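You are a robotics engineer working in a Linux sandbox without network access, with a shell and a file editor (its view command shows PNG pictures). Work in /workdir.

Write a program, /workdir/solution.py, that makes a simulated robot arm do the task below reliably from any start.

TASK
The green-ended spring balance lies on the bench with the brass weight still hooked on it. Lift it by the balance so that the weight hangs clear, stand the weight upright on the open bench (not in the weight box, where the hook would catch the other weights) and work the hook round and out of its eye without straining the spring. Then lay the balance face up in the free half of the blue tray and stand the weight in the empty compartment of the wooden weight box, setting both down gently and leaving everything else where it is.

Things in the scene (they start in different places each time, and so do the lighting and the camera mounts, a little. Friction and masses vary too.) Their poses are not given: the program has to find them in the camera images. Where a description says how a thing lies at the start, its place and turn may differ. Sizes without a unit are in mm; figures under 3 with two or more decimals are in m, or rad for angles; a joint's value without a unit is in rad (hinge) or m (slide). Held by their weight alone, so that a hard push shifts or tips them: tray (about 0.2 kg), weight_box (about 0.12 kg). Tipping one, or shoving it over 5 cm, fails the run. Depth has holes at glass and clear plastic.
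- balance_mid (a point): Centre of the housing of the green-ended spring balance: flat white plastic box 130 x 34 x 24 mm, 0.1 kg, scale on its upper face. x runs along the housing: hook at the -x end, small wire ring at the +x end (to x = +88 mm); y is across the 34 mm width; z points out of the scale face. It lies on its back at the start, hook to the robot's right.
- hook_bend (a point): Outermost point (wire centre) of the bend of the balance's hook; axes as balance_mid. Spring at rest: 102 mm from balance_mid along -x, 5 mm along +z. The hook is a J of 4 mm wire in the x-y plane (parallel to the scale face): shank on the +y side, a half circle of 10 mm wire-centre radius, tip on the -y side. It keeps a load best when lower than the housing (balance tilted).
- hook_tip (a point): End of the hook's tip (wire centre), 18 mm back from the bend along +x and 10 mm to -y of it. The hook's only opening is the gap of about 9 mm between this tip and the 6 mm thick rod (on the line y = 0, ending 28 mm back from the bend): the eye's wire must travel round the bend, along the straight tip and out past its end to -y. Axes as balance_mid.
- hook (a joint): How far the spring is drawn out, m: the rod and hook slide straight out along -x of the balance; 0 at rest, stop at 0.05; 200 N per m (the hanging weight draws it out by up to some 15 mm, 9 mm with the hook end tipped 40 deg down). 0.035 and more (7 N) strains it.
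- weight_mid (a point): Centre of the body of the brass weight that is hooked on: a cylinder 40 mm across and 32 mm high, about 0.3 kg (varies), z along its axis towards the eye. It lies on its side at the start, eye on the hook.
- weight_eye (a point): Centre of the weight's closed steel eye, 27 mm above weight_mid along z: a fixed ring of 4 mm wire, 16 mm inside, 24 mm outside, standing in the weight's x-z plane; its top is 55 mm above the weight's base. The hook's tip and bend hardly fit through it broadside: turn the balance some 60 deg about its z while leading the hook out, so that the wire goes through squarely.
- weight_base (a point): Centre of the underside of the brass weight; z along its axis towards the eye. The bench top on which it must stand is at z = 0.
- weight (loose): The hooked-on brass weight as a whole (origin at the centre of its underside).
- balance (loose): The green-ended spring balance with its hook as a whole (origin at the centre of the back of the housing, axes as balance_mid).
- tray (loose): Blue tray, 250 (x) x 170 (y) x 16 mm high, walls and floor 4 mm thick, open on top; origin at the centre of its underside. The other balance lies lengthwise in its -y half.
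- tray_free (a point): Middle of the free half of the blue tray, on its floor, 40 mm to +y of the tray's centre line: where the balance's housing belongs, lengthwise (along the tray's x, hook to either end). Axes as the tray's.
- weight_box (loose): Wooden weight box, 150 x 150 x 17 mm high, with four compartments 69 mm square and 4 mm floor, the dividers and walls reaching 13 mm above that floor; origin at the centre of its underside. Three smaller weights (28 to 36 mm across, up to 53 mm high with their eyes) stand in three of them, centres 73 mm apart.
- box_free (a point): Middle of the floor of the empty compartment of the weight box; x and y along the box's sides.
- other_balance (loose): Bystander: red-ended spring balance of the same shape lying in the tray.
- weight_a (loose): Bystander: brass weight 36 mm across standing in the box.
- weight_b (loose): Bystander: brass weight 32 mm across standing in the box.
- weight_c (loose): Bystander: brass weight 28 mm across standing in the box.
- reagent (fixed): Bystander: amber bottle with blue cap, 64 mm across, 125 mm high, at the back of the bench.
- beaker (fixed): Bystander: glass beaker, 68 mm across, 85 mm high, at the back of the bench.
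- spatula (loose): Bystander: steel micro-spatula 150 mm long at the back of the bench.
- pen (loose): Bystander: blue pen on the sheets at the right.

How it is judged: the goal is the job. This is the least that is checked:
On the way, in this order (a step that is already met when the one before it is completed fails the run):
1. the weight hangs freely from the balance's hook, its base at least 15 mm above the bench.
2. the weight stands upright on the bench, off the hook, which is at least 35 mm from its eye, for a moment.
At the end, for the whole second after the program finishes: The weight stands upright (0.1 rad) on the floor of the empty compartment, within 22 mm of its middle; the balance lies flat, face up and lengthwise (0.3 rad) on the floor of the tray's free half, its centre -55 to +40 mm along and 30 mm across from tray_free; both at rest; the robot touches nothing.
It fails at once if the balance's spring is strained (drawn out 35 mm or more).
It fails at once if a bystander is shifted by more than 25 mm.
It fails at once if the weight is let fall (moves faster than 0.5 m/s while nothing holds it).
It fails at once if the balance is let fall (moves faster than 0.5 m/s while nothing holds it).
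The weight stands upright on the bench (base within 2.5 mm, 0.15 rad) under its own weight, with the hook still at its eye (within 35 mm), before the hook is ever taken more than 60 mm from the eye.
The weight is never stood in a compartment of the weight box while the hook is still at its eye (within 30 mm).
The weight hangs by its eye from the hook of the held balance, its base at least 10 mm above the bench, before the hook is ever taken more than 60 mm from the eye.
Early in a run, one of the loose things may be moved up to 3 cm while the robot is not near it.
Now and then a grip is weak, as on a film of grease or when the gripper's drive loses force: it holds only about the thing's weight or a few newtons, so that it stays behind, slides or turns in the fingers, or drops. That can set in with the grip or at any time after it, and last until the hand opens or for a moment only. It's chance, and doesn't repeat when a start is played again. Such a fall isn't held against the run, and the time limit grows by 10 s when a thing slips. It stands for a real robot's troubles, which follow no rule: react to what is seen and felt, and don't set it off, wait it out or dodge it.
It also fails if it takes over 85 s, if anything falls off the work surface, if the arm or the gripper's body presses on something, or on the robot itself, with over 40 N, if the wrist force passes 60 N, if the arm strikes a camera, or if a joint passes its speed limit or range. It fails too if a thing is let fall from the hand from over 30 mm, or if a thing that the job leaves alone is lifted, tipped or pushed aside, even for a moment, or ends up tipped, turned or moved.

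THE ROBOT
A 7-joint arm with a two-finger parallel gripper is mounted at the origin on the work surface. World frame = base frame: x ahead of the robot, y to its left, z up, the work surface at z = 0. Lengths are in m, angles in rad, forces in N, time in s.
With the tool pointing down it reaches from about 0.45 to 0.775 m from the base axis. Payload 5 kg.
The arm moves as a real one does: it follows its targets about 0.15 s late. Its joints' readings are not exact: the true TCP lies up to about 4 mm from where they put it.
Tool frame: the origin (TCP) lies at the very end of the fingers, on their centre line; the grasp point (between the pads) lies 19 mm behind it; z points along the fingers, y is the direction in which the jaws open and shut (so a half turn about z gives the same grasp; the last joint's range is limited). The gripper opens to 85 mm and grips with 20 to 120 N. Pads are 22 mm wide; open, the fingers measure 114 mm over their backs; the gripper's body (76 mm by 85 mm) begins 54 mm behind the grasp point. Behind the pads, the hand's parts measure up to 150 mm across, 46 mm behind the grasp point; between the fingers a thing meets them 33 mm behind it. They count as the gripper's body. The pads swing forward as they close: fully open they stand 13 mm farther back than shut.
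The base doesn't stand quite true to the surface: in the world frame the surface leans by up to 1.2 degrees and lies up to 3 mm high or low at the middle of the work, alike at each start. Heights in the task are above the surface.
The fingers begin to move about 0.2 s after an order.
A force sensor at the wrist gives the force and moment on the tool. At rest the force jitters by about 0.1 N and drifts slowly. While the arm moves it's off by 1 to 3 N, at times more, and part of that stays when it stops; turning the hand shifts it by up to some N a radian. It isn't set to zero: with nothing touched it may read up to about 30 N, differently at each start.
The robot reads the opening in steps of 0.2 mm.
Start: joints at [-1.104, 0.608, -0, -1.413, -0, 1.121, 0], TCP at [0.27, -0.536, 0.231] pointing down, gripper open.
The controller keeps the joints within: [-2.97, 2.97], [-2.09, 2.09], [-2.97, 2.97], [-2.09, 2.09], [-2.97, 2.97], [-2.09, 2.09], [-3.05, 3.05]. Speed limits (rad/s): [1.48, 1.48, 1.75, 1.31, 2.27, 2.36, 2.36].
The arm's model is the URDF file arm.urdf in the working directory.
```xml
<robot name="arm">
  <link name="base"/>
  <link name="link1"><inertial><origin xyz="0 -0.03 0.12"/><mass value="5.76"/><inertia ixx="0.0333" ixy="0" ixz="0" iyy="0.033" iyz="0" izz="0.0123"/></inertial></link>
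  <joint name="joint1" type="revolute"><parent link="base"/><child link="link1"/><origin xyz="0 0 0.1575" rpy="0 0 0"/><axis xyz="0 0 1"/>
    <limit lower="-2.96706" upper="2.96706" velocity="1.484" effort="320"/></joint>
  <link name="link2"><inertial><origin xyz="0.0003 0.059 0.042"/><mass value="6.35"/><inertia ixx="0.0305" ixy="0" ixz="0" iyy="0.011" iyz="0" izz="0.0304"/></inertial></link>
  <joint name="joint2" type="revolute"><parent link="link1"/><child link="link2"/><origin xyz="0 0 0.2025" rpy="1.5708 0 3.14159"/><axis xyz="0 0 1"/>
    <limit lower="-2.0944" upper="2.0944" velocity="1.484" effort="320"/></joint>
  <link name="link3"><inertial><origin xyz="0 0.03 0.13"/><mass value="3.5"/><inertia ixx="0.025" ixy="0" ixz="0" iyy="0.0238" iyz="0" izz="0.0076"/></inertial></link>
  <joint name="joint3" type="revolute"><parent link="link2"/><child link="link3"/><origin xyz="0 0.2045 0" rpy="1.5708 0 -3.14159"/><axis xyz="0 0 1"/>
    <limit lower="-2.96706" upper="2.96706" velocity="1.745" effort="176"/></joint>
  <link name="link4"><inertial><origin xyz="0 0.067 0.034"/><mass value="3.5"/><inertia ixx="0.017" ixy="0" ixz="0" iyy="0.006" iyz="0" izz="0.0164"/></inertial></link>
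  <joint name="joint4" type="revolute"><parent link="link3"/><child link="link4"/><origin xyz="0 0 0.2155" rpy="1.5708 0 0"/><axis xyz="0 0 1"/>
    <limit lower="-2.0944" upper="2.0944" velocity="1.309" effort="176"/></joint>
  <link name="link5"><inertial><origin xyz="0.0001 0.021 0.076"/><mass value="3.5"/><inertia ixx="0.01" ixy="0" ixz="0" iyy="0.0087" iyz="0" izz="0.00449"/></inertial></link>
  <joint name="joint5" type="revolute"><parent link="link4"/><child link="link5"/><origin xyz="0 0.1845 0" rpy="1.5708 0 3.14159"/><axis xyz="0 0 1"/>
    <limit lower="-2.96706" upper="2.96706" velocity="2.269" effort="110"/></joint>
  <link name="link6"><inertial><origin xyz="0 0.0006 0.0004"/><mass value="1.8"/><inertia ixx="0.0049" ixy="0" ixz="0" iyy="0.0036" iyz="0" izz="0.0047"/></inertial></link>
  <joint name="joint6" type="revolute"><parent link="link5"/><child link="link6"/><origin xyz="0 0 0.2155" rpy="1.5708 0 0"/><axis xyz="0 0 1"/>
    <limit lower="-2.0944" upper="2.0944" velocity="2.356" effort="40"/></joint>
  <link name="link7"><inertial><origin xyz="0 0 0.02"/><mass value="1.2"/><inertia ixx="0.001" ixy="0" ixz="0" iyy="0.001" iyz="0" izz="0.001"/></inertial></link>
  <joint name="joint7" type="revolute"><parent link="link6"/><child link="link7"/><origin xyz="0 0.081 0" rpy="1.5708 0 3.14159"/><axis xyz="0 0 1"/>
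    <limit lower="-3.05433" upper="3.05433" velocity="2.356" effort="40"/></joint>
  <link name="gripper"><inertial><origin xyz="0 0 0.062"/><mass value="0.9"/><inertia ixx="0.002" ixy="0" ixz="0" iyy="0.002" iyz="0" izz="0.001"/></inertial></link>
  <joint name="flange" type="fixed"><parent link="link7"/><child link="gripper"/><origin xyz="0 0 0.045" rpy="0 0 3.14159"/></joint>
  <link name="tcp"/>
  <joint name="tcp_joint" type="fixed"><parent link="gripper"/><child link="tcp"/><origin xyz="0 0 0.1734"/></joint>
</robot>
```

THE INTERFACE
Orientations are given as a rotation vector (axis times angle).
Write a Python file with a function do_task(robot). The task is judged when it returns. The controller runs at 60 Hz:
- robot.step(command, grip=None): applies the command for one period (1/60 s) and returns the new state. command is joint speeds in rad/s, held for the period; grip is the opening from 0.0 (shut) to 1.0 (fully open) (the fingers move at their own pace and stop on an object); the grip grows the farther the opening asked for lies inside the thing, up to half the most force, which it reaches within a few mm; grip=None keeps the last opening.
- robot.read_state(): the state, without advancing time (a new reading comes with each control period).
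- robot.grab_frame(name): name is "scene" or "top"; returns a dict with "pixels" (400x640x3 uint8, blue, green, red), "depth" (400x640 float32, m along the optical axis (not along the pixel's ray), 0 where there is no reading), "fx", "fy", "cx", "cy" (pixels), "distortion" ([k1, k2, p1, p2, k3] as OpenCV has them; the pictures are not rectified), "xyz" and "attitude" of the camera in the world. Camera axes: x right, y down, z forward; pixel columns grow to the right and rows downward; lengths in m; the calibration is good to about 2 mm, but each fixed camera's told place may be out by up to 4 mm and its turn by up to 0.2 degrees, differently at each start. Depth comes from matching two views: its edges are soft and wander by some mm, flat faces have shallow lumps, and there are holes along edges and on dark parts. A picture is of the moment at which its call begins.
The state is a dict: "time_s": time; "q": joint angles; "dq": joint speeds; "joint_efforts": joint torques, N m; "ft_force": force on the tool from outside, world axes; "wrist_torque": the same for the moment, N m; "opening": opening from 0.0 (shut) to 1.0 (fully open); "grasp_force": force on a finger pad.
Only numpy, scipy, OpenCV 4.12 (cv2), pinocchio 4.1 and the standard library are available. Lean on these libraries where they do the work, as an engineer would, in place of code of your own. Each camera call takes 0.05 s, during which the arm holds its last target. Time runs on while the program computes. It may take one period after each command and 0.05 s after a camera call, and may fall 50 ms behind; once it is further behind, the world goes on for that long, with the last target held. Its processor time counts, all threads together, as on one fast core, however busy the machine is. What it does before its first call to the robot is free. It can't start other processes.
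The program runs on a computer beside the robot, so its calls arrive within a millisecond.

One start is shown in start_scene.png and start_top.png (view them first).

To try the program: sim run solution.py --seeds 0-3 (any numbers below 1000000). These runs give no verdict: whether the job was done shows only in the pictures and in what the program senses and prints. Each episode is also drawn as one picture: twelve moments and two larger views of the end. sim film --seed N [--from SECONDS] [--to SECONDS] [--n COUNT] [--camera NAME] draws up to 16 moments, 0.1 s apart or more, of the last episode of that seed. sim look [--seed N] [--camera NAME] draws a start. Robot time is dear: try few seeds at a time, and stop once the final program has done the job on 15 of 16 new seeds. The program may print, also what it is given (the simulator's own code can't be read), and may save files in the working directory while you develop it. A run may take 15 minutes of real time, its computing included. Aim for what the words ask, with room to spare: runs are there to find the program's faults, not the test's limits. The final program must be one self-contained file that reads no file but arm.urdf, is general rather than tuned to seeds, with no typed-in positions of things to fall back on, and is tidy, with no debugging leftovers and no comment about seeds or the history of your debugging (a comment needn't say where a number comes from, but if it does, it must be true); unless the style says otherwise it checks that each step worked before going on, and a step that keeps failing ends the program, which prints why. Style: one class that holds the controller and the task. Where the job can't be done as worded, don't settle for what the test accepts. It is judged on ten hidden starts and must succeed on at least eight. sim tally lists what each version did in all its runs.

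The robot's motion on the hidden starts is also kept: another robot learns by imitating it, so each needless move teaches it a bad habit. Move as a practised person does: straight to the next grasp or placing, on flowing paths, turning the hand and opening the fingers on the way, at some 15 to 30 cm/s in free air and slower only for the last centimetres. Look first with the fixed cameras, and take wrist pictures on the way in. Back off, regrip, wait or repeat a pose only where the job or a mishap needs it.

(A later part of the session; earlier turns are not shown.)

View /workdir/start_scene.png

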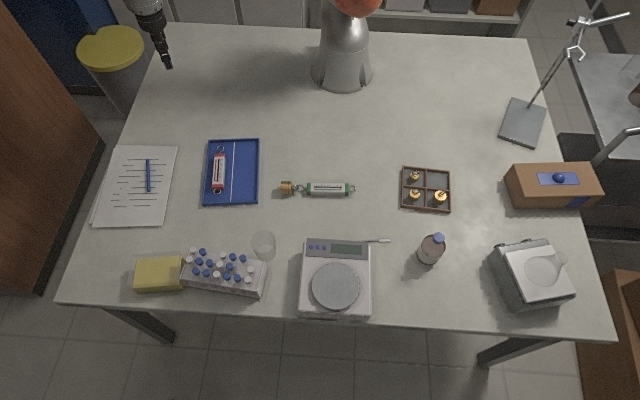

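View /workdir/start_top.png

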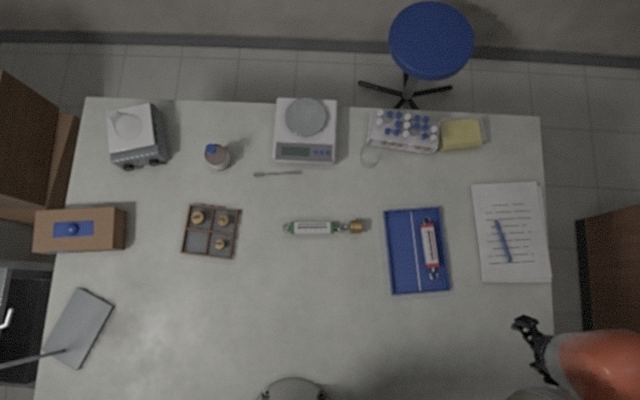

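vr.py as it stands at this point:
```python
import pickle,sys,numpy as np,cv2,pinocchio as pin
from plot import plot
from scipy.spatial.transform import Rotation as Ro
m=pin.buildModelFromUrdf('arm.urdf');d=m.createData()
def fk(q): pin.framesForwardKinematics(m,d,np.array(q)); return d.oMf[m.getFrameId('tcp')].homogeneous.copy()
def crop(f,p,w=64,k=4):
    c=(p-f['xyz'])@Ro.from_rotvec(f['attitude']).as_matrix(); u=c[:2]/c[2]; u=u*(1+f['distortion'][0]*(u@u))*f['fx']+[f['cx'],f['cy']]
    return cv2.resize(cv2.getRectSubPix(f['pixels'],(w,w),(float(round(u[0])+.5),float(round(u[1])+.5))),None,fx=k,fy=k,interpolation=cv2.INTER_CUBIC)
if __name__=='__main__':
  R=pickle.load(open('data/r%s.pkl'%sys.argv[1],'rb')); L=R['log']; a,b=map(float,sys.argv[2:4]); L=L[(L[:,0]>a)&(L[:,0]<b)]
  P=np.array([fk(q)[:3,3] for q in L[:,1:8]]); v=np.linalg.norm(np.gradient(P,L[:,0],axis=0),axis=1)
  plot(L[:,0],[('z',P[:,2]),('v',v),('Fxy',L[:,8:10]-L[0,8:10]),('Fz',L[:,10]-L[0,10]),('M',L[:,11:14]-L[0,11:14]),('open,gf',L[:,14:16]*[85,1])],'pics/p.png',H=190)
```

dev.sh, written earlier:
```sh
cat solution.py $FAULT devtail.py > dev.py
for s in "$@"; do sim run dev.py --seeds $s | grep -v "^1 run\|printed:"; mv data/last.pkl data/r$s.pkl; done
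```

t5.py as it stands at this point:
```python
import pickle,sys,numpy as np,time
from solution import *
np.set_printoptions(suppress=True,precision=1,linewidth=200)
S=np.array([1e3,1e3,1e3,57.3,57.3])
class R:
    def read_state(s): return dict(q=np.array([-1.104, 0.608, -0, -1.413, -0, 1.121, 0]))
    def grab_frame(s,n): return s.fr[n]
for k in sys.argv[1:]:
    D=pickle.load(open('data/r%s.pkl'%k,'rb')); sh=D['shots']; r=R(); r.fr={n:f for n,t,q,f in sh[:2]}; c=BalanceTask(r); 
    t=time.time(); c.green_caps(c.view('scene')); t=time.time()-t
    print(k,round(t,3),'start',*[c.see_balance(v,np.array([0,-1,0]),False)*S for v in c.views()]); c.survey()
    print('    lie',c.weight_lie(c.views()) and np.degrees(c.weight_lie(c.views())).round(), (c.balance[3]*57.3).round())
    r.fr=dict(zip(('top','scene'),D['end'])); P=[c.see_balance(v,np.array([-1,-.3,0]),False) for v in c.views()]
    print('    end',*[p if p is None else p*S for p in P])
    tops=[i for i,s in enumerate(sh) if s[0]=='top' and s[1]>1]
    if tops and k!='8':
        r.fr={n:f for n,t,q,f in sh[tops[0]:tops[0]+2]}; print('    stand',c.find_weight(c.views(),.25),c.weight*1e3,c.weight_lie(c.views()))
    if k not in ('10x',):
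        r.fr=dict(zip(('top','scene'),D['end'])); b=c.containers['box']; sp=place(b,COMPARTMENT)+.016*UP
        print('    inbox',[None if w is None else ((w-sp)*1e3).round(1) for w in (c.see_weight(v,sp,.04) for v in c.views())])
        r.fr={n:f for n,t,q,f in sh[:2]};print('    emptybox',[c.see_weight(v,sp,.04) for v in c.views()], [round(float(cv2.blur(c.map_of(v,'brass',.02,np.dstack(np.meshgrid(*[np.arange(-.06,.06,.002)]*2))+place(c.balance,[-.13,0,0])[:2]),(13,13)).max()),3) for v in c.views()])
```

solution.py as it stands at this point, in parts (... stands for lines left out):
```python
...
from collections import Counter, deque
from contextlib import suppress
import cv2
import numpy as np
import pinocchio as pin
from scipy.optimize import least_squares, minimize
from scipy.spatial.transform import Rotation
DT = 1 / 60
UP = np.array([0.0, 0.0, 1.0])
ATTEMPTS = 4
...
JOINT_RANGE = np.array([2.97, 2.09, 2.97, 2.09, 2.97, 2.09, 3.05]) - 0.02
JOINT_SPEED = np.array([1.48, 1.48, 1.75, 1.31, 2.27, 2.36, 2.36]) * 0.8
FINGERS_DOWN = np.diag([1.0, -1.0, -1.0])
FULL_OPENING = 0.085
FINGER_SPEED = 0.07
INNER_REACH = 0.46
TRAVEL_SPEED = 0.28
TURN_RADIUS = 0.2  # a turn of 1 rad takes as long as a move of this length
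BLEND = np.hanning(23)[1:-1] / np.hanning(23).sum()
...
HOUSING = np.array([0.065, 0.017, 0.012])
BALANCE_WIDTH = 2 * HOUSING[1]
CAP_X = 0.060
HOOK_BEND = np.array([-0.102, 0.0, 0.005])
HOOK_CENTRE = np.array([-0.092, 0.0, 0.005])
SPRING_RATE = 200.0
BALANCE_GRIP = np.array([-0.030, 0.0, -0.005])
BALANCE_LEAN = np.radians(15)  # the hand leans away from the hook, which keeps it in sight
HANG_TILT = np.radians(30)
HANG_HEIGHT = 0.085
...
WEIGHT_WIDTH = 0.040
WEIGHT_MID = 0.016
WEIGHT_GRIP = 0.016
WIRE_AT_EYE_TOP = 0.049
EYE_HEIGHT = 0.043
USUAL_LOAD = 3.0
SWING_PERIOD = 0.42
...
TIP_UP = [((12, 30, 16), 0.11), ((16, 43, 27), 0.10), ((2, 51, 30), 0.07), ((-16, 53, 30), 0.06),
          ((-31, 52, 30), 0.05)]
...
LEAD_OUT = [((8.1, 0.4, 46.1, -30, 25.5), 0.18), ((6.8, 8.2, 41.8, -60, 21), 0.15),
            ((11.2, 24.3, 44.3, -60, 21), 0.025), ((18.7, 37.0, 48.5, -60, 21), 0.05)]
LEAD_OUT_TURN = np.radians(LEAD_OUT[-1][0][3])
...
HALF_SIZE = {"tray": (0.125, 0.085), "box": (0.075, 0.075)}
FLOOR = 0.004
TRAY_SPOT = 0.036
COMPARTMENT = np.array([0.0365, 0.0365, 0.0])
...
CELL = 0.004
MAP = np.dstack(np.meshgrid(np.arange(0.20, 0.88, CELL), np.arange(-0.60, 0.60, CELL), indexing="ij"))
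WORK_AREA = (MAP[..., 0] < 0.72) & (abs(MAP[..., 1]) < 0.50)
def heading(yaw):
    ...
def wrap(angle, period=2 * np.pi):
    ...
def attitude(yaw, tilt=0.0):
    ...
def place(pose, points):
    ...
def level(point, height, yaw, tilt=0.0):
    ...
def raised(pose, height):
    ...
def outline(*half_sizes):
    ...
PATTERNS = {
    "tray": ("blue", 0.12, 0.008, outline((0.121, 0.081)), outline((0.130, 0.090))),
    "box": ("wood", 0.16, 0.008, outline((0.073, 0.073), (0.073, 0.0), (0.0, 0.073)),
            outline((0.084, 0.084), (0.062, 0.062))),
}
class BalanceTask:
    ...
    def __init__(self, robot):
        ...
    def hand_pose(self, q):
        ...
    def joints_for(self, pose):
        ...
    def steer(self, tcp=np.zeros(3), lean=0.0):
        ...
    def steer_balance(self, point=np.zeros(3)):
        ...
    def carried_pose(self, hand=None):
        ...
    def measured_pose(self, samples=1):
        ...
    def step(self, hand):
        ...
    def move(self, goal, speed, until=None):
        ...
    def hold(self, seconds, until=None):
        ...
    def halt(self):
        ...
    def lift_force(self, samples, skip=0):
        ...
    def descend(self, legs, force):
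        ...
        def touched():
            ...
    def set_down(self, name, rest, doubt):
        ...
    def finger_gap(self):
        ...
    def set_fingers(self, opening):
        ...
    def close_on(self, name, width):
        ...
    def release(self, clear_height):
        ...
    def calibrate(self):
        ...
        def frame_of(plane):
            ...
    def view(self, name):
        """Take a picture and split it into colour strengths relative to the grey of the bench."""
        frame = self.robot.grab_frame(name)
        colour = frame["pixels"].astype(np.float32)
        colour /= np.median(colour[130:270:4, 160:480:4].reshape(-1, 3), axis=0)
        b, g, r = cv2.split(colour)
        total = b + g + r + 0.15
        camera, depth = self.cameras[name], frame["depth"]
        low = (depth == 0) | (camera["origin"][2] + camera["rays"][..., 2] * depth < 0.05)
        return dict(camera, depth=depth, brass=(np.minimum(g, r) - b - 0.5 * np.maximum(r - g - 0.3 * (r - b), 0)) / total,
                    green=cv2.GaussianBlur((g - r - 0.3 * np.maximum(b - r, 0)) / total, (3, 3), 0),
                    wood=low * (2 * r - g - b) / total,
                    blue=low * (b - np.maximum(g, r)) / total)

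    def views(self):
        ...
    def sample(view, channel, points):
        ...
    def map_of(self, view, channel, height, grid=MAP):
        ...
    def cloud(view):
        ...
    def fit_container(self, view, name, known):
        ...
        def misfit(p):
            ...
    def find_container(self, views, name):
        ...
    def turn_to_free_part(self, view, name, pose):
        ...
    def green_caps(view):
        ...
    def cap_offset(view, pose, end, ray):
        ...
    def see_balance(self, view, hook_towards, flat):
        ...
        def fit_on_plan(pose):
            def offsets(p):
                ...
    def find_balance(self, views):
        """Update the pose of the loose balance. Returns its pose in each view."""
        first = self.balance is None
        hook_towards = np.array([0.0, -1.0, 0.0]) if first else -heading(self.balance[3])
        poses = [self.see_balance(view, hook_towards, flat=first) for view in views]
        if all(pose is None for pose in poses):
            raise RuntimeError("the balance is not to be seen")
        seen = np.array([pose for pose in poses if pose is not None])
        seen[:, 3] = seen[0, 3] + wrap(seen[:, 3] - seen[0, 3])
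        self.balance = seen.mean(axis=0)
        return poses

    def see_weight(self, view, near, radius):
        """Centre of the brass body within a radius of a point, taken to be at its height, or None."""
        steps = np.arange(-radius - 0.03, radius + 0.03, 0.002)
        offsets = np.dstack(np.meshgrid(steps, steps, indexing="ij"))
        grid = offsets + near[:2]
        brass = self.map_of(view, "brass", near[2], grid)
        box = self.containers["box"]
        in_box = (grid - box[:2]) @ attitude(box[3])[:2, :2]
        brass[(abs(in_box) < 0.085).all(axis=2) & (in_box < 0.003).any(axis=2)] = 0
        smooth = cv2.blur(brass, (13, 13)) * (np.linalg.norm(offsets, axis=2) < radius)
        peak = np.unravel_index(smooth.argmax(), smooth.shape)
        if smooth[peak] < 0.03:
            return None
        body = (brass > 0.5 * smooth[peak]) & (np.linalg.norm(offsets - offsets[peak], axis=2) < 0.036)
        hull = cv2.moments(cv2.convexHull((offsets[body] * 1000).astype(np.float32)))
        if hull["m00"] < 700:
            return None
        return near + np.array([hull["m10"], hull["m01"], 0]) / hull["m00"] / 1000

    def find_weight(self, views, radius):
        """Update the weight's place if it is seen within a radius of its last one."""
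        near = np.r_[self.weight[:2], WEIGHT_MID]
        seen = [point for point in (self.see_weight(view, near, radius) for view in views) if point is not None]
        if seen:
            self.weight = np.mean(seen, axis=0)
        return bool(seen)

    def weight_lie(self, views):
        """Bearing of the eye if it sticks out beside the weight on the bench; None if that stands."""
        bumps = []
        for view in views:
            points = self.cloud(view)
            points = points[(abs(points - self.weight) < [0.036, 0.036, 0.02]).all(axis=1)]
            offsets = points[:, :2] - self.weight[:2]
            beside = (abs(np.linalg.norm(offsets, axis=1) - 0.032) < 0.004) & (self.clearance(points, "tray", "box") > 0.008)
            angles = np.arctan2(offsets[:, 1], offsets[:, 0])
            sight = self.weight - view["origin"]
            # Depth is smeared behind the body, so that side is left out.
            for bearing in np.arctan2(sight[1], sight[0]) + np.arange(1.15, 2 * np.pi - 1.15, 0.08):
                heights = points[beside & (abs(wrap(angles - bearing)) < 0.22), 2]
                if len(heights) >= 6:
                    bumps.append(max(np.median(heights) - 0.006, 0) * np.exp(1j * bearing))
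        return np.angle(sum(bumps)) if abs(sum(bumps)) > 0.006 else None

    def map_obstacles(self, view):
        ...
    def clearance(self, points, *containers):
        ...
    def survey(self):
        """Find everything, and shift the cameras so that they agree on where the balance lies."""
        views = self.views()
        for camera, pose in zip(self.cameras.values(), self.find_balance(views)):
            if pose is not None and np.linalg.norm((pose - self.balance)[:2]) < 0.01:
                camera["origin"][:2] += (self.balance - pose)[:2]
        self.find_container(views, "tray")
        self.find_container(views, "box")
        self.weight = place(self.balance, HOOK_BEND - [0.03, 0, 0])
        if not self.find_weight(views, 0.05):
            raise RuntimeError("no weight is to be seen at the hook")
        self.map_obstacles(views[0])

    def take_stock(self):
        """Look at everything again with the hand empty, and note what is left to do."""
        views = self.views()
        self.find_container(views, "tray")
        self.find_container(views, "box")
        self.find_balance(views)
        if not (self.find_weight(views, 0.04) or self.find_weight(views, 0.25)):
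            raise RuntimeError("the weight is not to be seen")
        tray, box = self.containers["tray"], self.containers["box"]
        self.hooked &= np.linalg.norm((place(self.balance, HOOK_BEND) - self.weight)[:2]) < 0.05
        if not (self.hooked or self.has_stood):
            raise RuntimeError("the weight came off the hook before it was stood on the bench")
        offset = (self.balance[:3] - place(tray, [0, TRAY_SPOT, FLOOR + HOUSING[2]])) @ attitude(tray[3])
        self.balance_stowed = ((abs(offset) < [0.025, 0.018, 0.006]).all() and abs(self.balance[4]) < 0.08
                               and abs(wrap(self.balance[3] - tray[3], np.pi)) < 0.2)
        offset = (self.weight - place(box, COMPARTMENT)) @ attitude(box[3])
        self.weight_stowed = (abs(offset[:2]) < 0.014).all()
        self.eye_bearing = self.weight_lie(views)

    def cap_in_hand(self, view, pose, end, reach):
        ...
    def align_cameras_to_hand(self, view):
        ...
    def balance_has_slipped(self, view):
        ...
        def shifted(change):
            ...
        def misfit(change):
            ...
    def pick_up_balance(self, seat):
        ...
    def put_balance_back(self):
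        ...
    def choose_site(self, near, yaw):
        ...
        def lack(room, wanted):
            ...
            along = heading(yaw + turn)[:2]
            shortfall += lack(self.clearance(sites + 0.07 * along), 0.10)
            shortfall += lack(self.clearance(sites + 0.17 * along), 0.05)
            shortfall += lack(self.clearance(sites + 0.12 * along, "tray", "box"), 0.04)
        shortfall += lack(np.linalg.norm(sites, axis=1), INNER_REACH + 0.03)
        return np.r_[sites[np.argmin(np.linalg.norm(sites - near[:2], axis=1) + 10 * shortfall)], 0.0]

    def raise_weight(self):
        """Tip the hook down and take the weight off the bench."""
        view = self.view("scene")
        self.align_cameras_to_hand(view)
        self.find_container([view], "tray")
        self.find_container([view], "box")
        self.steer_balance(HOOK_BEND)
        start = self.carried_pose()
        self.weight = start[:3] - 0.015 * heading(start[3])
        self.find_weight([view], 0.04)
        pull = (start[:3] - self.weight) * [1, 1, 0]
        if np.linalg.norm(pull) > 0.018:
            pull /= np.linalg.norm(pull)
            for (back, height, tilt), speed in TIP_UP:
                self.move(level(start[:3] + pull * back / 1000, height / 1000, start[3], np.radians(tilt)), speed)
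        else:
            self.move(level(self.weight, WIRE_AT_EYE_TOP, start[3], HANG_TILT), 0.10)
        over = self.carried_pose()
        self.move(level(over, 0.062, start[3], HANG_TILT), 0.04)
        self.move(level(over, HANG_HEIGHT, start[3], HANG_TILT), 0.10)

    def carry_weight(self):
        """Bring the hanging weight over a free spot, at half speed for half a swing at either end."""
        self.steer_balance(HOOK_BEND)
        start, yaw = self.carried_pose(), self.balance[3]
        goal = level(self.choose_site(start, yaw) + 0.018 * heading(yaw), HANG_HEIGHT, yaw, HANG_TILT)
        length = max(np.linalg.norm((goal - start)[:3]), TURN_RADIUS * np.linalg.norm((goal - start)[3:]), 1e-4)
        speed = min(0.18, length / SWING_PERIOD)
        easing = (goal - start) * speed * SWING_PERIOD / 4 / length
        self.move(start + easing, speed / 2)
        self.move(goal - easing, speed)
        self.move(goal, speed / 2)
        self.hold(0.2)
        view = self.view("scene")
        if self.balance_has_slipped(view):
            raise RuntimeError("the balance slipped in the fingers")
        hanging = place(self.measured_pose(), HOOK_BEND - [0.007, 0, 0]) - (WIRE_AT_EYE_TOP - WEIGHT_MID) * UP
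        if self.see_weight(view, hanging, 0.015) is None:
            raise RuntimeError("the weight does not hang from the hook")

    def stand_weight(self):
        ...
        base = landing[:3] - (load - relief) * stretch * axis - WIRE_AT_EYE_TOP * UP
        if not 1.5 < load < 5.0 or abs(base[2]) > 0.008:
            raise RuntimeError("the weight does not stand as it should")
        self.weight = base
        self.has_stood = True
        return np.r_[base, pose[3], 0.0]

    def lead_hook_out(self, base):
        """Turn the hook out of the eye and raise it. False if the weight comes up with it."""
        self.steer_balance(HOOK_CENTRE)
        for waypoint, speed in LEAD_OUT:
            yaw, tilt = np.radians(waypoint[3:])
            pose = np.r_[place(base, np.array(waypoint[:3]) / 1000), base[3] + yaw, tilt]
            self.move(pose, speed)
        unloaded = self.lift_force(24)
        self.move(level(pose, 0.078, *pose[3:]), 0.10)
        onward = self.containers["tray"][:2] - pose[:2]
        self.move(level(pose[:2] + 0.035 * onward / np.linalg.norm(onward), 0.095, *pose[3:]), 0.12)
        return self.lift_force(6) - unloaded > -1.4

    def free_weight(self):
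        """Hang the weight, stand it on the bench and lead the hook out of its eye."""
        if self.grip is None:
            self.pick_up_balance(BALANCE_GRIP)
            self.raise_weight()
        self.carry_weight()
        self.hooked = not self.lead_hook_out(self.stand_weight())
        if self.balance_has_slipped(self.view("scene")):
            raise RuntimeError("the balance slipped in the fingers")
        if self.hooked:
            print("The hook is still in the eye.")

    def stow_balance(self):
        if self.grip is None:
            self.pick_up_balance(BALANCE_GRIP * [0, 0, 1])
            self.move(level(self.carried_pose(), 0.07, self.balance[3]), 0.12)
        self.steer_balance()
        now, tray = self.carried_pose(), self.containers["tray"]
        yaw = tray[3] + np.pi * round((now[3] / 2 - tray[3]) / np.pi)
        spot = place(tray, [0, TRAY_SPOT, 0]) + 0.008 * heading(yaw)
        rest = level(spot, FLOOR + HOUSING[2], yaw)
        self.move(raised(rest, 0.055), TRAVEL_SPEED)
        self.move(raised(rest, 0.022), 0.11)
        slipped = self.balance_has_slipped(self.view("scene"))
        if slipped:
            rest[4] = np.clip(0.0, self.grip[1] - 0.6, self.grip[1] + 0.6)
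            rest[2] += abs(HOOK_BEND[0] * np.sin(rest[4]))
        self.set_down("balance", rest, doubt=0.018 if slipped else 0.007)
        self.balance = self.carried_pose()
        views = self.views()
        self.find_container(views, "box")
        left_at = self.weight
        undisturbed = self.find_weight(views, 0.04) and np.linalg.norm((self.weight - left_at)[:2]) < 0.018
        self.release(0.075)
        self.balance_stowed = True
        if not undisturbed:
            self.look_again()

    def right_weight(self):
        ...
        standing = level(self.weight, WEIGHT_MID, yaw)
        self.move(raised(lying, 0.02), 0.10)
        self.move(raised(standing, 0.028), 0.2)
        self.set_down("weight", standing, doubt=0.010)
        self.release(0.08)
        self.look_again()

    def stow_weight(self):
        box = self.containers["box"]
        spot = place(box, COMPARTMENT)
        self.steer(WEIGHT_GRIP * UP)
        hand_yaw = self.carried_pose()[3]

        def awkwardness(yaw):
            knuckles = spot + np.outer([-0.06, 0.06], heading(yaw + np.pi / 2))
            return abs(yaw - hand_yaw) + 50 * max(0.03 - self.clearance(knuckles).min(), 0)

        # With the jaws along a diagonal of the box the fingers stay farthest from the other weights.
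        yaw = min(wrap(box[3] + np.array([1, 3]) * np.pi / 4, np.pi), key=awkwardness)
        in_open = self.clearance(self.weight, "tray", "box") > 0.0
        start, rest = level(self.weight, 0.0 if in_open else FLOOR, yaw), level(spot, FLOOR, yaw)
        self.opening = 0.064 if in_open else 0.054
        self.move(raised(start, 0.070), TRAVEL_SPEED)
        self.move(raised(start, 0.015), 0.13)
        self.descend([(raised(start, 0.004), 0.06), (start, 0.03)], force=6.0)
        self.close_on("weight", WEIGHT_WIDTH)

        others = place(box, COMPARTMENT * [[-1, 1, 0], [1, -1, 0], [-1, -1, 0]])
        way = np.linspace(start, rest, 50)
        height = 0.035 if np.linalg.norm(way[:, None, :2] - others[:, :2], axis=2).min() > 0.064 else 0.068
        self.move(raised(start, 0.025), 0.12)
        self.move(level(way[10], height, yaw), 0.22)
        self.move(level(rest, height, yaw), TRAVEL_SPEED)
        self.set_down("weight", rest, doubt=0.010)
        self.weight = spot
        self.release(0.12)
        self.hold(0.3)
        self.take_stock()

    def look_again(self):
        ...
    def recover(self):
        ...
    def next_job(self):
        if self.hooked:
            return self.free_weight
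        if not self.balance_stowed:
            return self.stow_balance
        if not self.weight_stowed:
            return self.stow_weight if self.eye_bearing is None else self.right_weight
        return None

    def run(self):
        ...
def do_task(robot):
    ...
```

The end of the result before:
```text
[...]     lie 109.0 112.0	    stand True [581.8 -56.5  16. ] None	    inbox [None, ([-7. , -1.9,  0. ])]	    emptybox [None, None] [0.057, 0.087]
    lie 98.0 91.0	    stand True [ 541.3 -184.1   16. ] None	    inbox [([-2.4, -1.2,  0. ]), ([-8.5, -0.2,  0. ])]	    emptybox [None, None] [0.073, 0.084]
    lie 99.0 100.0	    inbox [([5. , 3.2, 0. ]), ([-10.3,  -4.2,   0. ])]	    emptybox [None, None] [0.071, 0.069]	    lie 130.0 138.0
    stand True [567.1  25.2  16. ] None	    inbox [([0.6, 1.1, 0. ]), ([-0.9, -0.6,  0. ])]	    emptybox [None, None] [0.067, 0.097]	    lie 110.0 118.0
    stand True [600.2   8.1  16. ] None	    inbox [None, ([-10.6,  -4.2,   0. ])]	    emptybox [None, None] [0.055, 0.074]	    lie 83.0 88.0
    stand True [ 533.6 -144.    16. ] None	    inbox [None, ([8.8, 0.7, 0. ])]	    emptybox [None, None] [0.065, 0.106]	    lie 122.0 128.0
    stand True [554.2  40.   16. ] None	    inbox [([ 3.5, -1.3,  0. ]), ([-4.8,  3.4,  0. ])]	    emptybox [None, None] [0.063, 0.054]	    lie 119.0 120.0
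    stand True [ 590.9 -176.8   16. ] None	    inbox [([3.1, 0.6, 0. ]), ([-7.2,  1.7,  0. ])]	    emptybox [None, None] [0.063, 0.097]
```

```bash
cd /workdir; python3 - <<'E'
exec(open('ed.py').read())
between('''        low = (depth == 0)''','''    def views''','''        height = np.where(depth > 0, camera["origin"][2] + camera["rays"][..., 2] * depth, 0)
        green = g - r - 0.3 * np.maximum(b - r, 0)
        brass = np.minimum(g, r) - b - 0.5 * np.maximum(0.7 * r + 0.3 * b - g, 0)
        return dict(camera, depth=depth,
                    green=cv2.GaussianBlur(green / total, (3, 3), 0),
                    brass=(height < 0.11) * brass / total,
                    wood=(height < 0.05) * (2 * r - g - b) / total,
                    blue=(height < 0.05) * (b - np.maximum(g, r)) / total)

''')
rep('hull["m00"] < 700','hull["m00"] < 900')
between('''        near = np.r_[self.weight[:2], WEIGHT_MID]''','''    def weight_lie''','''        # In the box the weight stands higher, and the walls hide its foot.
        near = np.r_[self.weight[:2], WEIGHT_MID if self.clearance(self.weight, "box") > 0 else 0.024]
        seen = [point for point in (self.see_weight(view, near, radius) for view in views) if point is not None]
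        if seen:
            # Where the views disagree, trust the last: the arm hides less from the scene camera.
            self.weight = np.mean([point for point in seen if np.linalg.norm(point - seen[-1]) < 0.008], axis=0)
        return bool(seen)

''')
rep('''        if not self.find_weight(views, 0.05):
            raise RuntimeError("no weight is to be seen at the hook")
        self.map_obstacles(views[0])
''','''        self.map_obstacles(views[0])
        if not self.find_weight(views, 0.05):
            raise RuntimeError("no weight is to be seen at the hook")
''')
rep('''        views = self.views()
        for camera, pose in zip(self.cameras.values(), self.find_balance(views)):
            if pose is not None and np.linalg.norm((pose - self.balance)[:2]) < 0.01:''','''        views = self.views()
        for camera, pose in zip(self.cameras.values(), self.find_balance(views)):
            if pose is not None:''')
rep('''        seen[:, 3] = seen[0, 3] + wrap(seen[:, 3] - seen[0, 3])
        self.balance = seen.mean(axis=0)
        return poses''','''        seen[:, 3] = seen[0, 3] + wrap(seen[:, 3] - seen[0, 3])
        self.balance = seen.mean(axis=0) if np.linalg.norm((seen[0] - seen[-1])[:2]) < 0.02 else seen[-1]
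        return poses''')
rep('''            if pose is not None:
                camera''','''            if pose is not None and np.linalg.norm((pose - self.balance)[:2]) < 0.01:
                camera''')
save()
E
cat > fault.py <<'E'
import os
MODE='@@'
def FAULT(c):
    real=c.robot; st=dict(on=False,done=False,t=0)
    class P:
        def grab_frame(_,n): return real.grab_frame(n)
        def step(_,v,g):
            if st['on']:
                st['t']+=1
                if not c.held_width or st['t']>st['n']: st['on']=False
                else: g=st['g']/0.085
            return real.step(v,g)
    c.robot=P()
    def arm(name,g,n=1e9,after=False):
        f=getattr(c,name)
        def w(*a,**k):
            if after: r=f(*a,**k)
            if not st['done']: st.update(on=True,done=True,g=g,n=n); print('  FAULT',MODE)
            return r if after else f(*a,**k)
        w.__name__=name; setattr(c,name,w)
    if MODE=='hang': arm('carry_weight',0.0335)
    if MODE=='hangdrop': arm('carry_weight',0.037,25)
    if MODE=='lift': arm('raise_weight',0.0338)
    if MODE=='lead': arm('lead_hook_out',0.0338)
    if MODE=='stow': arm('stow_balance',0.0338)
    if MODE=='miss':
        f=c.lead_hook_out
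        def w(b):
            if not st['done']:
                st['done']=True; keep=list(LEAD_OUT); LEAD_OUT[2:]=[((6.8,6.0,43,-60,21),0.005)]; r=f(b); LEAD_OUT[:]=keep; return r
            return f(b)
        c.lead_hook_out=w
    if MODE=='topple':
        f=c.stow_weight
        def w():
            if st['done']: return f()
            st['done']=True; c.steer(); c.opening=0.0; p=c.weight.copy(); d=heading(DIR); y=wrap(DIR,np.pi)
            c.move(level(p-.04*d,.09,y),.25); c.move(level(p-.04*d,.044,y),.1); c.move(level(p+.045*d,.044,y),.08); c.move(level(p+.03*d,.09,y),.1); c.look_again()
        w.__name__='stow_weight'; c.stow_weight=w
DIR=1.2
E
cat > ft.sh <<'E'
sed "s/@@/$1/;s/^DIR=.*/DIR=${3:-1.2}/" fault.py > /tmp/f.py; echo "=== $1"; FAULT=/tmp/f.py bash dev.sh $2 | grep -v "cap \|survey"
E
bash ft.sh hang 0; bash ft.sh miss 1; bash ft.sh topple 2; bash ft.sh stow 5
```

```text
=== hang
seed 0: ran (45.03 s, 0.43 s of it while the program computed)
  peaks (forces smoothed over 0.04 s; joint_speed as a share of its limit): {'wrist_N': 17.23, 'joint_speed': 0.79}
      3.7-4.4 descend (False, ([501.4, 153.3,  12. , 105.5,   0. ]))
      FAULT hang
      7.3-8.2 carry_weight !! the balance slipped in the fingers
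    Mishap: the balance slipped in the fingers.
      8.2-12.3 descend (True, ([528.6,  50.9,  43. , 105.5,  -9.2]))
      8.2-12.3 put_balance_back None
      14.1-14.1 take_stock (([498.6, 150. ,  19.3, 105.3,  -5.4]), ([526. ,  50.3,  16. ]), ([134.8, 389.7,  16. ]))
      15.6-16.3 descend (False, ([498.6, 150. ,  19.3, 105.3,  -5.4]))
      19.6-22.1 stand_weight [529.   52.1  -2.1 105.3   0. ]
      22.1-24.9 lead_hook_out True
      26.3-27.4 descend (True, ([462.9, 382.9,  17.1, -11.5,  -0. ]))
      29.9-30.7 descend (False, ([528.1,  50.6,  20. , -68.9,  90. ]))
      33.2-34.2 descend (True, ([528.1,  50.5,  21.8, -84.5,   0. ]))
      36.0-36.0 take_stock (([460.9, 381.4,  15.5, -13.1,  -0.5]), ([524. ,  53.3,  16. ]), ([132.4, 392.5,  16. ]))
      28.3-36.0 right_weight None
      37.6-38.2 descend (False, ([524. ,  53.3,   0. ,  -3.9,   0. ]))
      41.1-42.2 descend (True, ([ 391.5, -339.2,    5.9,   -3.9,   -0. ]))
      43.5-43.5 take_stock (([461. , 380.7,  16.2, -14. ,  -0.2]), ([ 400.7, -341.2,   24. ]), ([ 8.9, -1.4, 24. ]))
    Done: the balance lies in the tray and the weight stands in the box.
seed 0 drawn, picture: /workdir/pics/film_28_0.png
=== miss
seed 1: ran (31.24 s, 0.28 s of it while the program computed)
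  peaks (forces smoothed over 0.04 s; joint_speed as a share of its limit): {'wrist_N': 18.39, 'joint_speed': 0.48}
      3.2-4.0 descend (False, ([605.2, -30.8,  12. ,  89.4,   0. ]))
      7.8-10.0 stand_weight [ 536.  -109.6    1.7   89.4    0. ]
      10.0-12.5 lead_hook_out False
    The hook is still in the eye.
      14.1-16.4 stand_weight [ 496.  -118.7    1.1   89.4    0. ]
      16.4-19.2 lead_hook_out True
      20.4-21.6 descend (True, ([ 421. , -260.4,   16.6,   10.4,   -0. ]))
      23.6-24.2 descend (False, ([ 497.5, -116.6,    0. ,   29. ,    0. ]))
      27.1-28.4 descend (True, ([597.4, 304.3,   4.3,  29. ,  -0. ]))
      29.7-29.7 take_stock (([ 417.2, -256.8,   15.6,   10.4,    0.9]), ([597.3, 302.8,  24. ]), ([ 2.8, -1.9, 24. ]))
    Done: the balance lies in the tray and the weight stands in the box.
seed 1 drawn, picture: /workdir/pics/film_29_1.png
=== topple
seed 2: stopped at 29.56 s: the force at the wrist passed 60 N (29.56 s, 0.35 s of it while the program computed)
  peaks (forces smoothed over 0.04 s; joint_speed as a share of its limit): {'wrist_N': 60.64, 'joint_speed': 0.58}
      3.8-4.5 descend (False, ([651.7, 115.2,  12. ,  81.6,   0. ]))
      8.4-10.7 stand_weight [528.1 -15.2   0.8  81.6   0. ]
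      10.7-13.6 lead_hook_out True
      15.2-16.4 descend (True, ([469. , 390.2,  16.3,  -9.5,  -0. ]))
      22.2-22.2 take_stock (([469.7, 390.9,  16.1,  -9.8,  -0.7]), ([540.4,  36.2,  16. ]), ([ 81.6, 241.4,  16. ]))
      23.4-24.1 descend (False, ([540.4,  36.2,   0. ,  54.4,   0. ]))
      25.9-27.2 descend (True, ([ 458.7, -205.2,    5.2,   54.4,   -0. ]))
      28.4-28.4 take_stock (([467.3, 392.1,  12. ,  -8.8,   0. ]), ([ 450.3, -180.2,   24. ]), ([ -2.7, -22.5,  24. ]))
      29.1-29.5 descend (True, ([ 450.4, -180.2,   20.5,   55.5,   -0. ]))
seed 2 drawn, picture: /workdir/pics/film_30_2.png
=== stow
seed 5: ran (26.09 s, 0.29 s of it while the program computed)
  peaks (forces smoothed over 0.04 s; joint_speed as a share of its limit): {'wrist_N': 13.0, 'joint_speed': 0.59}
      3.6-4.3 descend (False, ([517.9, 109.2,  12. , 132.7,   0. ]))
      8.0-10.1 stand_weight [606.2  17.9   1.7 132.7   0. ]
      10.1-13.0 lead_hook_out True
      FAULT stow
      14.8-15.9 descend (True, ([ 579.5, -319.6,   17. ,   -4.6,   -0. ]))
      18.4-19.1 descend (False, ([606.1,  14.9,   0. , -36.5,   0. ]))
      22.0-23.3 descend (True, ([520.8, 455.1,   5.1, -36.5,  -0. ]))
      24.5-24.5 take_stock (([ 578. , -321.3,   13.8,   -6.3,   -0.5]), ([522.5, 451.9,  24. ]), ([ 2. , -4.1, 24. ]))
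    Done: the balance lies in the tray and the weight stands in the box.
seed 5 drawn, picture: /workdir/pics/film_31_5.png
mv: cannot stat 'data/last.pkl': No such file or directory
```

```bash
cd /workdir; sim film --seed 2 --from 20 --to 29.5 --n 12; python3 - <<'E'
from vr import *
R=pickle.load(open('data/r0.pkl','rb')); r=[]
for n,t,q,f in R['shots']:
    if 14<t<14.3 or t>35: r.append(crop(f,np.array([.528,.06,.02]) if t<40 else np.array([.39,-.34,.02]),64,4))
cv2.imwrite('pics/s.png',np.hstack(r))
E
ls -t pics | head -3
```

View /workdir/pics/s.png

View /workdir/pics/film_30_2.png

```text
picture: /workdir/pics/part_0_2.png
s.png
part_0_2.png
film_31_5.png
```

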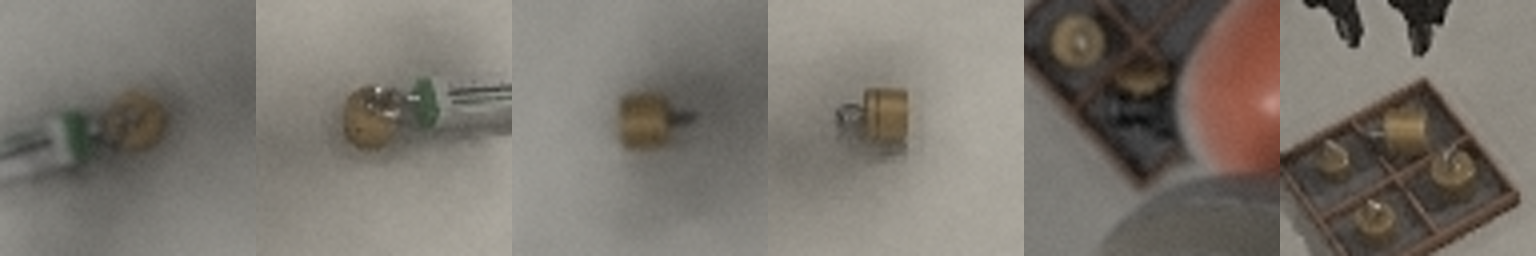

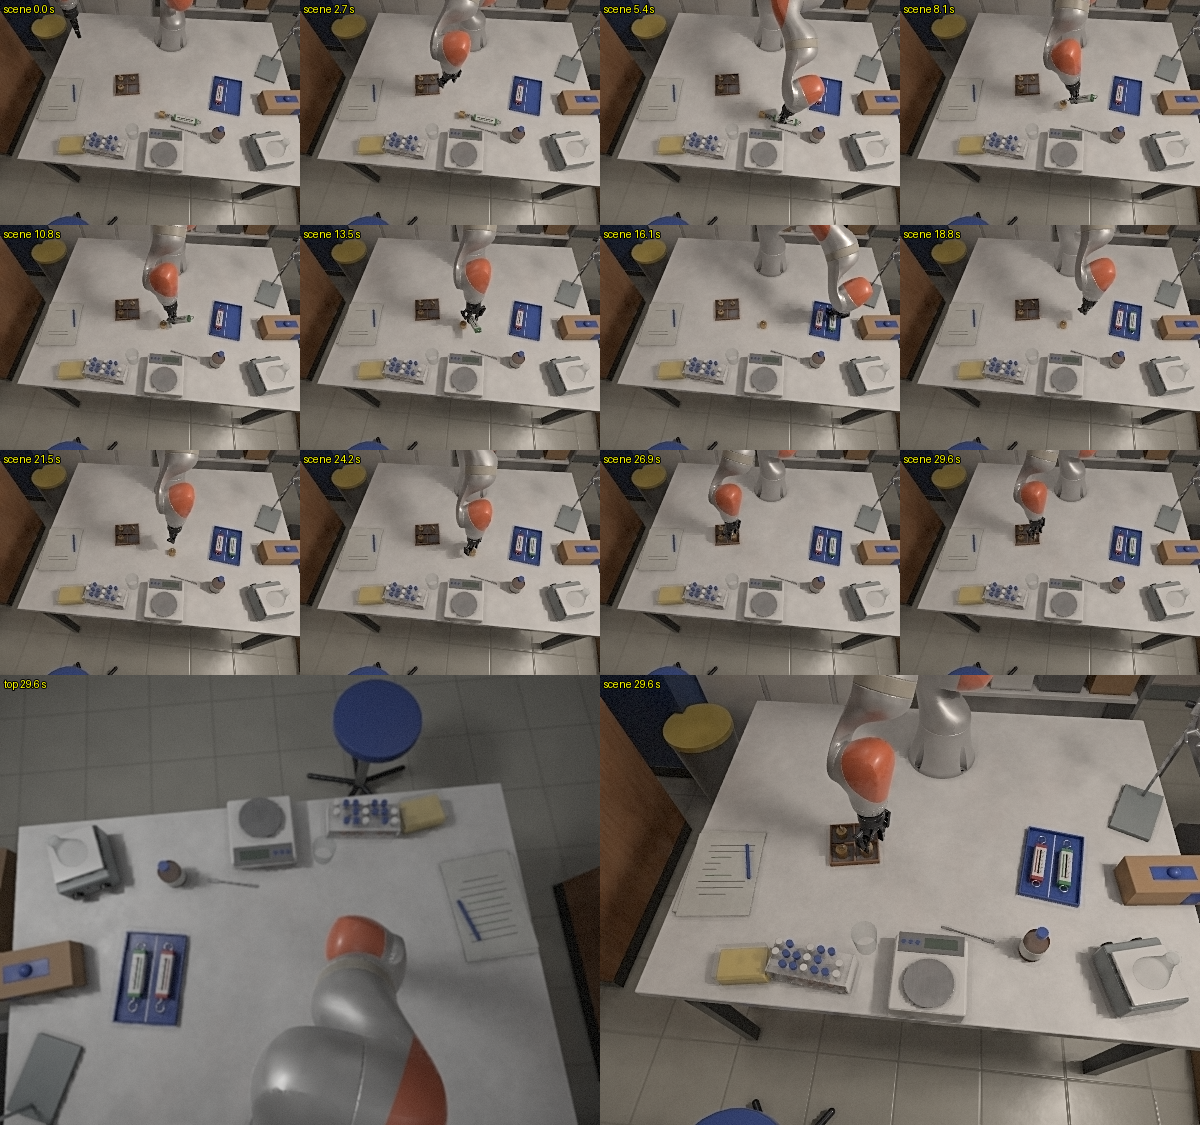

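```bash
cd /workdir; cp data/r0.pkl data/lying0.pkl; cat > t7.py <<'E'
exec(open('t5.py').read().split('for k in')[0])
def scores(c,view,centre):
    steps=np.arange(-.04,.0401,.001); grid=np.dstack(np.meshgrid(steps,steps,indexing='ij'))+centre[:2]
    brass=c.map_of(view,'brass',centre[2],grid); brass=np.clip(brass,0,np.median(brass[28:53,28:53]))
    sight=centre-view['origin']; t=np.linspace(0,2*np.pi,24)
    rims=np.vstack([np.c_[.02*np.cos(t),.02*np.sin(t),np.full(24,z)] for z in(-.016,.016)]); out=[]
    for turn in [np.eye(3)]+[attitude(y,np.pi/2) for y in np.arange(0,np.pi,np.pi/18)]:
        P=rims@turn.T; P=P[:,:2]-P[:,2:]*sight[:2]/sight[2]
        m=np.zeros((73,73),'f4'); cv2.fillConvexPoly(m,cv2.convexHull(np.round((P[:,::-1]*1e3+36)*16).astype('i4')),1.0,shift=4)
        out.append(cv2.matchTemplate(brass.astype('f4'),cv2.GaussianBlur(m,(0,0),3),cv2.TM_CCOEFF_NORMED).max())
    return np.array(out)
def rep(c,tag):
    o=[]
    for v in c.views():
        w=c.see_weight(v,c.weight,.04)
        if w is None: o.append('   --   '); continue
        s=scores(c,v,w); o.append('%.3f %+.3f %3d'%(s.max(),s[1:].max()-s[0],s[1:].argmax()*10))
    print(tag,*o,sep=' | ',end='  ||  ')
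for k in sys.argv[1:]:
    D=pickle.load(open('data/r%s.pkl'%k,'rb')); sh=D['shots']; r=R(); r.fr={n:f for n,t,q,f in sh[:2]}; c=BalanceTask(r); c.survey(); rep(c,'%2s L%3d'%(k,c.balance[3]*57.3))
    tops=[i for i,s in enumerate(sh) if s[0]=='top' and s[1]>1]
    r.fr={n:f for n,t,q,f in sh[tops[0]:tops[0]+2]}; c.find_weight(c.views(),.25); rep(c,'S')
    if k=='0':
        r.fr={n:f for n,t,q,f in sh if 35<t<37}; c.find_weight(c.views(),.25); rep(c,'L')
        for v in c.views():
            P=c.cloud(v); P=P[(abs(P-c.weight)<[.04,.04,.02]).all(1)]; o=P[:,:2]-c.weight[:2]
            print([[np.mean(P[np.linalg.norm(o-[0,s*d],axis=1)<.005,2]).round(4) for d in(.024,.028,.032)] for s in(-1,1)])
    r.fr=dict(zip(('top','scene'),D['end'])); c.weight=place(c.containers['box'],COMPARTMENT)+.022*UP; rep(c,'B'); print()
E
python3 t7.py 0 1 2 3 4 5 6 7 8 9 10 11 12 13 | sed 's/np.float32//g;s/np.float64//g'
```

```text
 0 L105 | 0.975 +0.004  10 | 0.960 +0.019 100  ||  S | 0.958 -0.006  50 | 0.930 +0.011  90  ||  L | 0.975 +0.005  90 | 0.973 +0.030  90  ||  [[(0.006), (0.0059), (0.0028)], [(0.0042), (0.0005), (0.0019)]]
[[(0.0029), (0.0033), (0.0034)], [(0.0062), (0.0029), (-0.0007)]]
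B |    --    | 0.877 -0.002  20  ||  
 1 L 89 | 0.974 +0.014  90 | 0.973 +0.055  90  ||  S | 0.987 -0.016  60 | 0.972 +0.020  90  ||  B | 0.939 +0.026  30 | 0.783 -0.002 160  ||  
 2 L 81 | 0.968 +0.005  80 | 0.970 +0.041  80  ||  S | 0.984 -0.013 160 | 0.971 +0.033  80  ||  B |    --    | 0.744 +0.032  50  ||  
 3 L 73 | 0.972 -0.001  70 | 0.973 +0.046  80  ||  S | 0.982 -0.011 150 | 0.954 +0.016 110  ||  B | 0.759 +0.062 150 | 0.787 +0.019  80  ||  
 4 L108 | 0.978 -0.003 110 | 0.957 +0.036 110  ||  S | 0.986 -0.015 110 | 0.956 -0.002   0  ||  B |    --    | 0.840 +0.030 170  ||  
 5 L132 | 0.967 -0.001  30 | 0.960 +0.044 130  ||  S | 0.981 -0.008   0 | 0.962 +0.003 100  ||  B | 0.912 +0.021  10 | 0.788 +0.008 120  ||  
 6 L112 | 0.968 +0.002 110 | 0.959 +0.024 110  ||  S | 0.991 -0.022  80 | 0.960 -0.002   0  ||  B |    --    | 0.851 +0.068 160  ||  
 7 L 90 | 0.975 +0.008  90 | 0.974 +0.046  90  ||  S | 0.982 -0.008  90 | 0.964 +0.021 110  ||  B | 0.900 +0.038   0 | 0.890 +0.022  40  ||  
 8 L 99 | 0.979 +0.009  90 | 0.977 +0.063 100  ||  S | 0.975 -0.014 130 | 0.966 +0.018 100  ||  B |    --    | 0.884 +0.054 160  ||  
 9 L137 | 0.968 -0.003 130 | 0.955 +0.053 140  ||  S | 0.974 -0.001  10 | 0.966 +0.001 170  ||  B | 0.911 -0.017  90 | 0.813 +0.002 160  ||  
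10 L117 | 0.964 -0.001  30 | 0.967 +0.026 120  ||  S | 0.981 -0.017  60 | 0.964 +0.003  70  ||  B |    --    | 0.900 +0.006   0  ||  
11 L 88 | 0.978 +0.011  80 | 0.959 +0.046  90  ||  S | 0.984 -0.010 120 | 0.969 -0.004  10  ||  B |    --    | 0.672 -0.002  20  ||  
12 L128 | 0.972 +0.001 130 | 0.966 +0.035 140  ||  S | 0.967 -0.010   0 | 0.957 +0.001   0  ||  B | 0.779 +0.039 130 | 0.820 +0.005 130  ||  
13 L120 | 0.971 -0.002  30 | 0.968 +0.043 130  ||  S | 0.979 -0.007 170 | 0.967 +0.006  90  ||  B | 0.842 +0.021 140 | 0.852 +0.009 140  ||
```

```bash
cd /workdir; python3 - <<'E'
s=open('fault.py').read()
s=s.replace("DIR=1.2",'''    if MODE=='collect':
        def w():
            c.eye_bearing=DIR; truth=[]
            c.steer(); c.opening=.066; p=c.weight.copy(); y=0.0
            # lay it down
            c.steer(np.zeros(3),-np.radians(35)); up=level(p,.016,np.pi/2)
            c.move(raised(up,.07),.28); c.move(raised(up,.0),.08); c.hold(.3); c.close_on('w',.04); c.move(raised(up,.03),.1)
            ly=level(p,.02,np.pi/2,-np.pi/2*.85); c.move(raised(ly,.02),.2); c.set_down('w',raised(ly,.002),.004); c.release(.08); b=np.pi/2
            for i in range(7):
                c.look_again(); truth.append((c.state['time_s'],b)); print('TRUTH',c.state['time_s'],np.degrees(wrap(b)))
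                if c.state['time_s']>72: break
                az=np.arctan2(c.weight[1],c.weight[0]); y=az+wrap(b-az-.5,np.pi)+.5-0.0; y=az+wrap(b-az+.45,np.pi)-.45
                c.steer(); c.opening=.07; g=level(c.weight,.012,y); c.move(raised(g,.06),.28); c.move(g,.1); c.hold(.3); c.close_on('w',.04)
                g2=level([.53,DIR*(i%3-1),0],.012,y+.9); c.move(raised(g,.015),.1); c.move(raised(g2,.015),.25); c.set_down('w',g2,.001); c.release(.06); b+=.9
            c.marks.append(('truth',truth,0)); raise SystemExit
        def w2():
            try: w()
            except SystemExit: c.weight_stowed=True
        w2.__name__='stow_weight'; c.stow_weight=w2; c.weight_lie=lambda v:None
DIR=1.2''')
open('fault.py','w').write(s)
E
bash ft.sh collect 6 0.08 | grep -v descend; cp data/r6.pkl data/col6.pkl;  bash ft.sh collect 10 0.1 | grep -v descend; cp data/r10.pkl data/col10.pkl
cat > t8.py <<'E'
from vr import *
exec(open('t5.py').read().split('for k in')[0])
def samples():
  for k in (6,10):
    D=pickle.load(open('data/col%d.pkl'%k,'rb')); sh=D['shots']; r=R(); r.fr={n:f for n,t,q,f in sh[:2]}; c=BalanceTask(r); c.survey()
    for t0,b in [m for m in D['marks'] if m[0]=='truth'][0][1]:
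        r.fr={n:f for n,t,q,f in sh if abs(t-t0)<.01}; c.weight=np.array([.53,0,.016]); c.find_weight(c.views(),.25); yield c,r,b
if __name__=='__main__':
  ims=[]
  for c,r,b in samples():
    ims.append(np.vstack([crop(r.fr[n],c.bench.act(c.weight),36,4) for n in('top','scene')]))
  cv2.imwrite('pics/s.png',np.hstack(ims))
E
python3 t8.py
```

View /workdir/pics/s.png

```text
=== collect
seed 6: ran (69.12 s, 0.23 s of it while the program computed)
  peaks (forces smoothed over 0.04 s; joint_speed as a share of its limit): {'wrist_N': 13.55, 'joint_speed': 0.8}
      8.0-10.3 stand_weight [584.5 -57.3  -0.6 112.2   0. ]
      10.3-13.2 lead_hook_out True
      24.1-24.1 take_stock (([466. , 305. ,  15.3,  -5.3,   0.7]), ([576.4, -55.6,  16. ]), ([125.3, 284.1,  16. ]))
    TRUTH 24.1333 90.0
      31.6-31.6 take_stock (([463.7, 306.3,  12. ,  -5.3,   0. ]), ([528.8, -81.4,  16. ]), ([ 77.9, 258.2,  16. ]))
    TRUTH 31.6167 141.5662015617741
      37.5-37.5 take_stock (([463.7, 306.3,  12. ,  -4.9,   0. ]), ([525.2,  -2.9,  16. ]), ([ 74.9, 337.1,  16. ]))
    TRUTH 37.55 -166.86759687645184
      43.5-43.5 take_stock (([466.1, 305.3,  15.1,  -5.3,   0.9]), ([527.6,  80.5,  16. ]), ([ 77.8, 419.7,  16. ]))
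    TRUTH 43.4833 -115.30139531467772
      49.5-49.5 take_stock (([463.7, 306. ,  12. ,  -5. ,   0. ]), ([524.2, -78.9,  16. ]), ([ 73.4, 260.7,  16. ]))
    TRUTH 49.4667 -63.735193752903655
      56.9-56.9 take_stock (([463.8, 306.1,  12. ,  -5.3,   0. ]), ([524.9,  -2.4,  16. ]), ([ 73.9, 337.5,  16. ]))
    TRUTH 56.9167 -12.168992191129444
      62.8-62.8 take_stock (([463.9, 306.2,  12. ,  -4.9,   0. ]), ([529.5,  79.7,  16. ]), ([ 79.3, 418.9,  16. ]))
    TRUTH 62.8333 39.39720937064457
    Done: the balance lies in the tray and the weight stands in the box.
seed 6 drawn, picture: /workdir/pics/film_32_6.png
=== collect
seed 10: ran (70.01 s, 0.26 s of it while the program computed)
  peaks (forces smoothed over 0.04 s; joint_speed as a share of its limit): {'wrist_N': 13.1, 'joint_speed': 0.8}
      8.1-10.4 stand_weight [599.3   9.1   1.  117.8   0. ]
      10.4-13.2 lead_hook_out True
      24.8-24.8 take_stock (([523.3, 454.5,  12. , -10.8,   0. ]), ([599.5,  14.2,  16. ]), ([ 24.3, 315.4,  16. ]))
    TRUTH 24.775 90.0
      32.2-32.2 take_stock (([522.8, 452.4,  12. ,  -8.7,   0. ]), ([ 528.4, -100.3,   16. ]), ([-47.2, 201.4,  16. ]))
    TRUTH 32.225 141.5662015617741
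      38.2-38.2 take_stock (([522.8, 452.7,  12. ,  -8.9,   0. ]), ([529.5,  -0.2,  16. ]), ([-45.7, 301. ,  16. ]))
    TRUTH 38.2417 -166.86759687645184
      44.3-44.3 take_stock (([520.8, 452.4,  12. ,  -9.3,   0. ]), ([529. , 101.4,  16. ]), ([-45.5, 401.4,  16. ]))
    TRUTH 44.2583 -115.30139531467772
      50.2-50.2 take_stock (([522.9, 452.4,  12. ,  -8.7,   0. ]), ([ 528.1, -100.4,   16. ]), ([-48., 201.,  16.]))
    TRUTH 50.225 -63.735193752903655
      57.8-57.8 take_stock (([523.8, 451.8,  13.6,  -8.7,  -0.3]), ([528.2,  -0.3,  16. ]), ([-47. , 300.7,  16. ]))
    TRUTH 57.7583 -12.168992191129444
      63.7-63.7 take_stock (([520.8, 452.4,  12. ,  -9.2,   0. ]), ([530., 101.,  16.]), ([-44.8, 400.9,  16. ]))
    TRUTH 63.725 39.39720937064457
    Done: the balance lies in the tray and the weight stands in the box.
seed 10 drawn, picture: /workdir/pics/film_33_10.png
```

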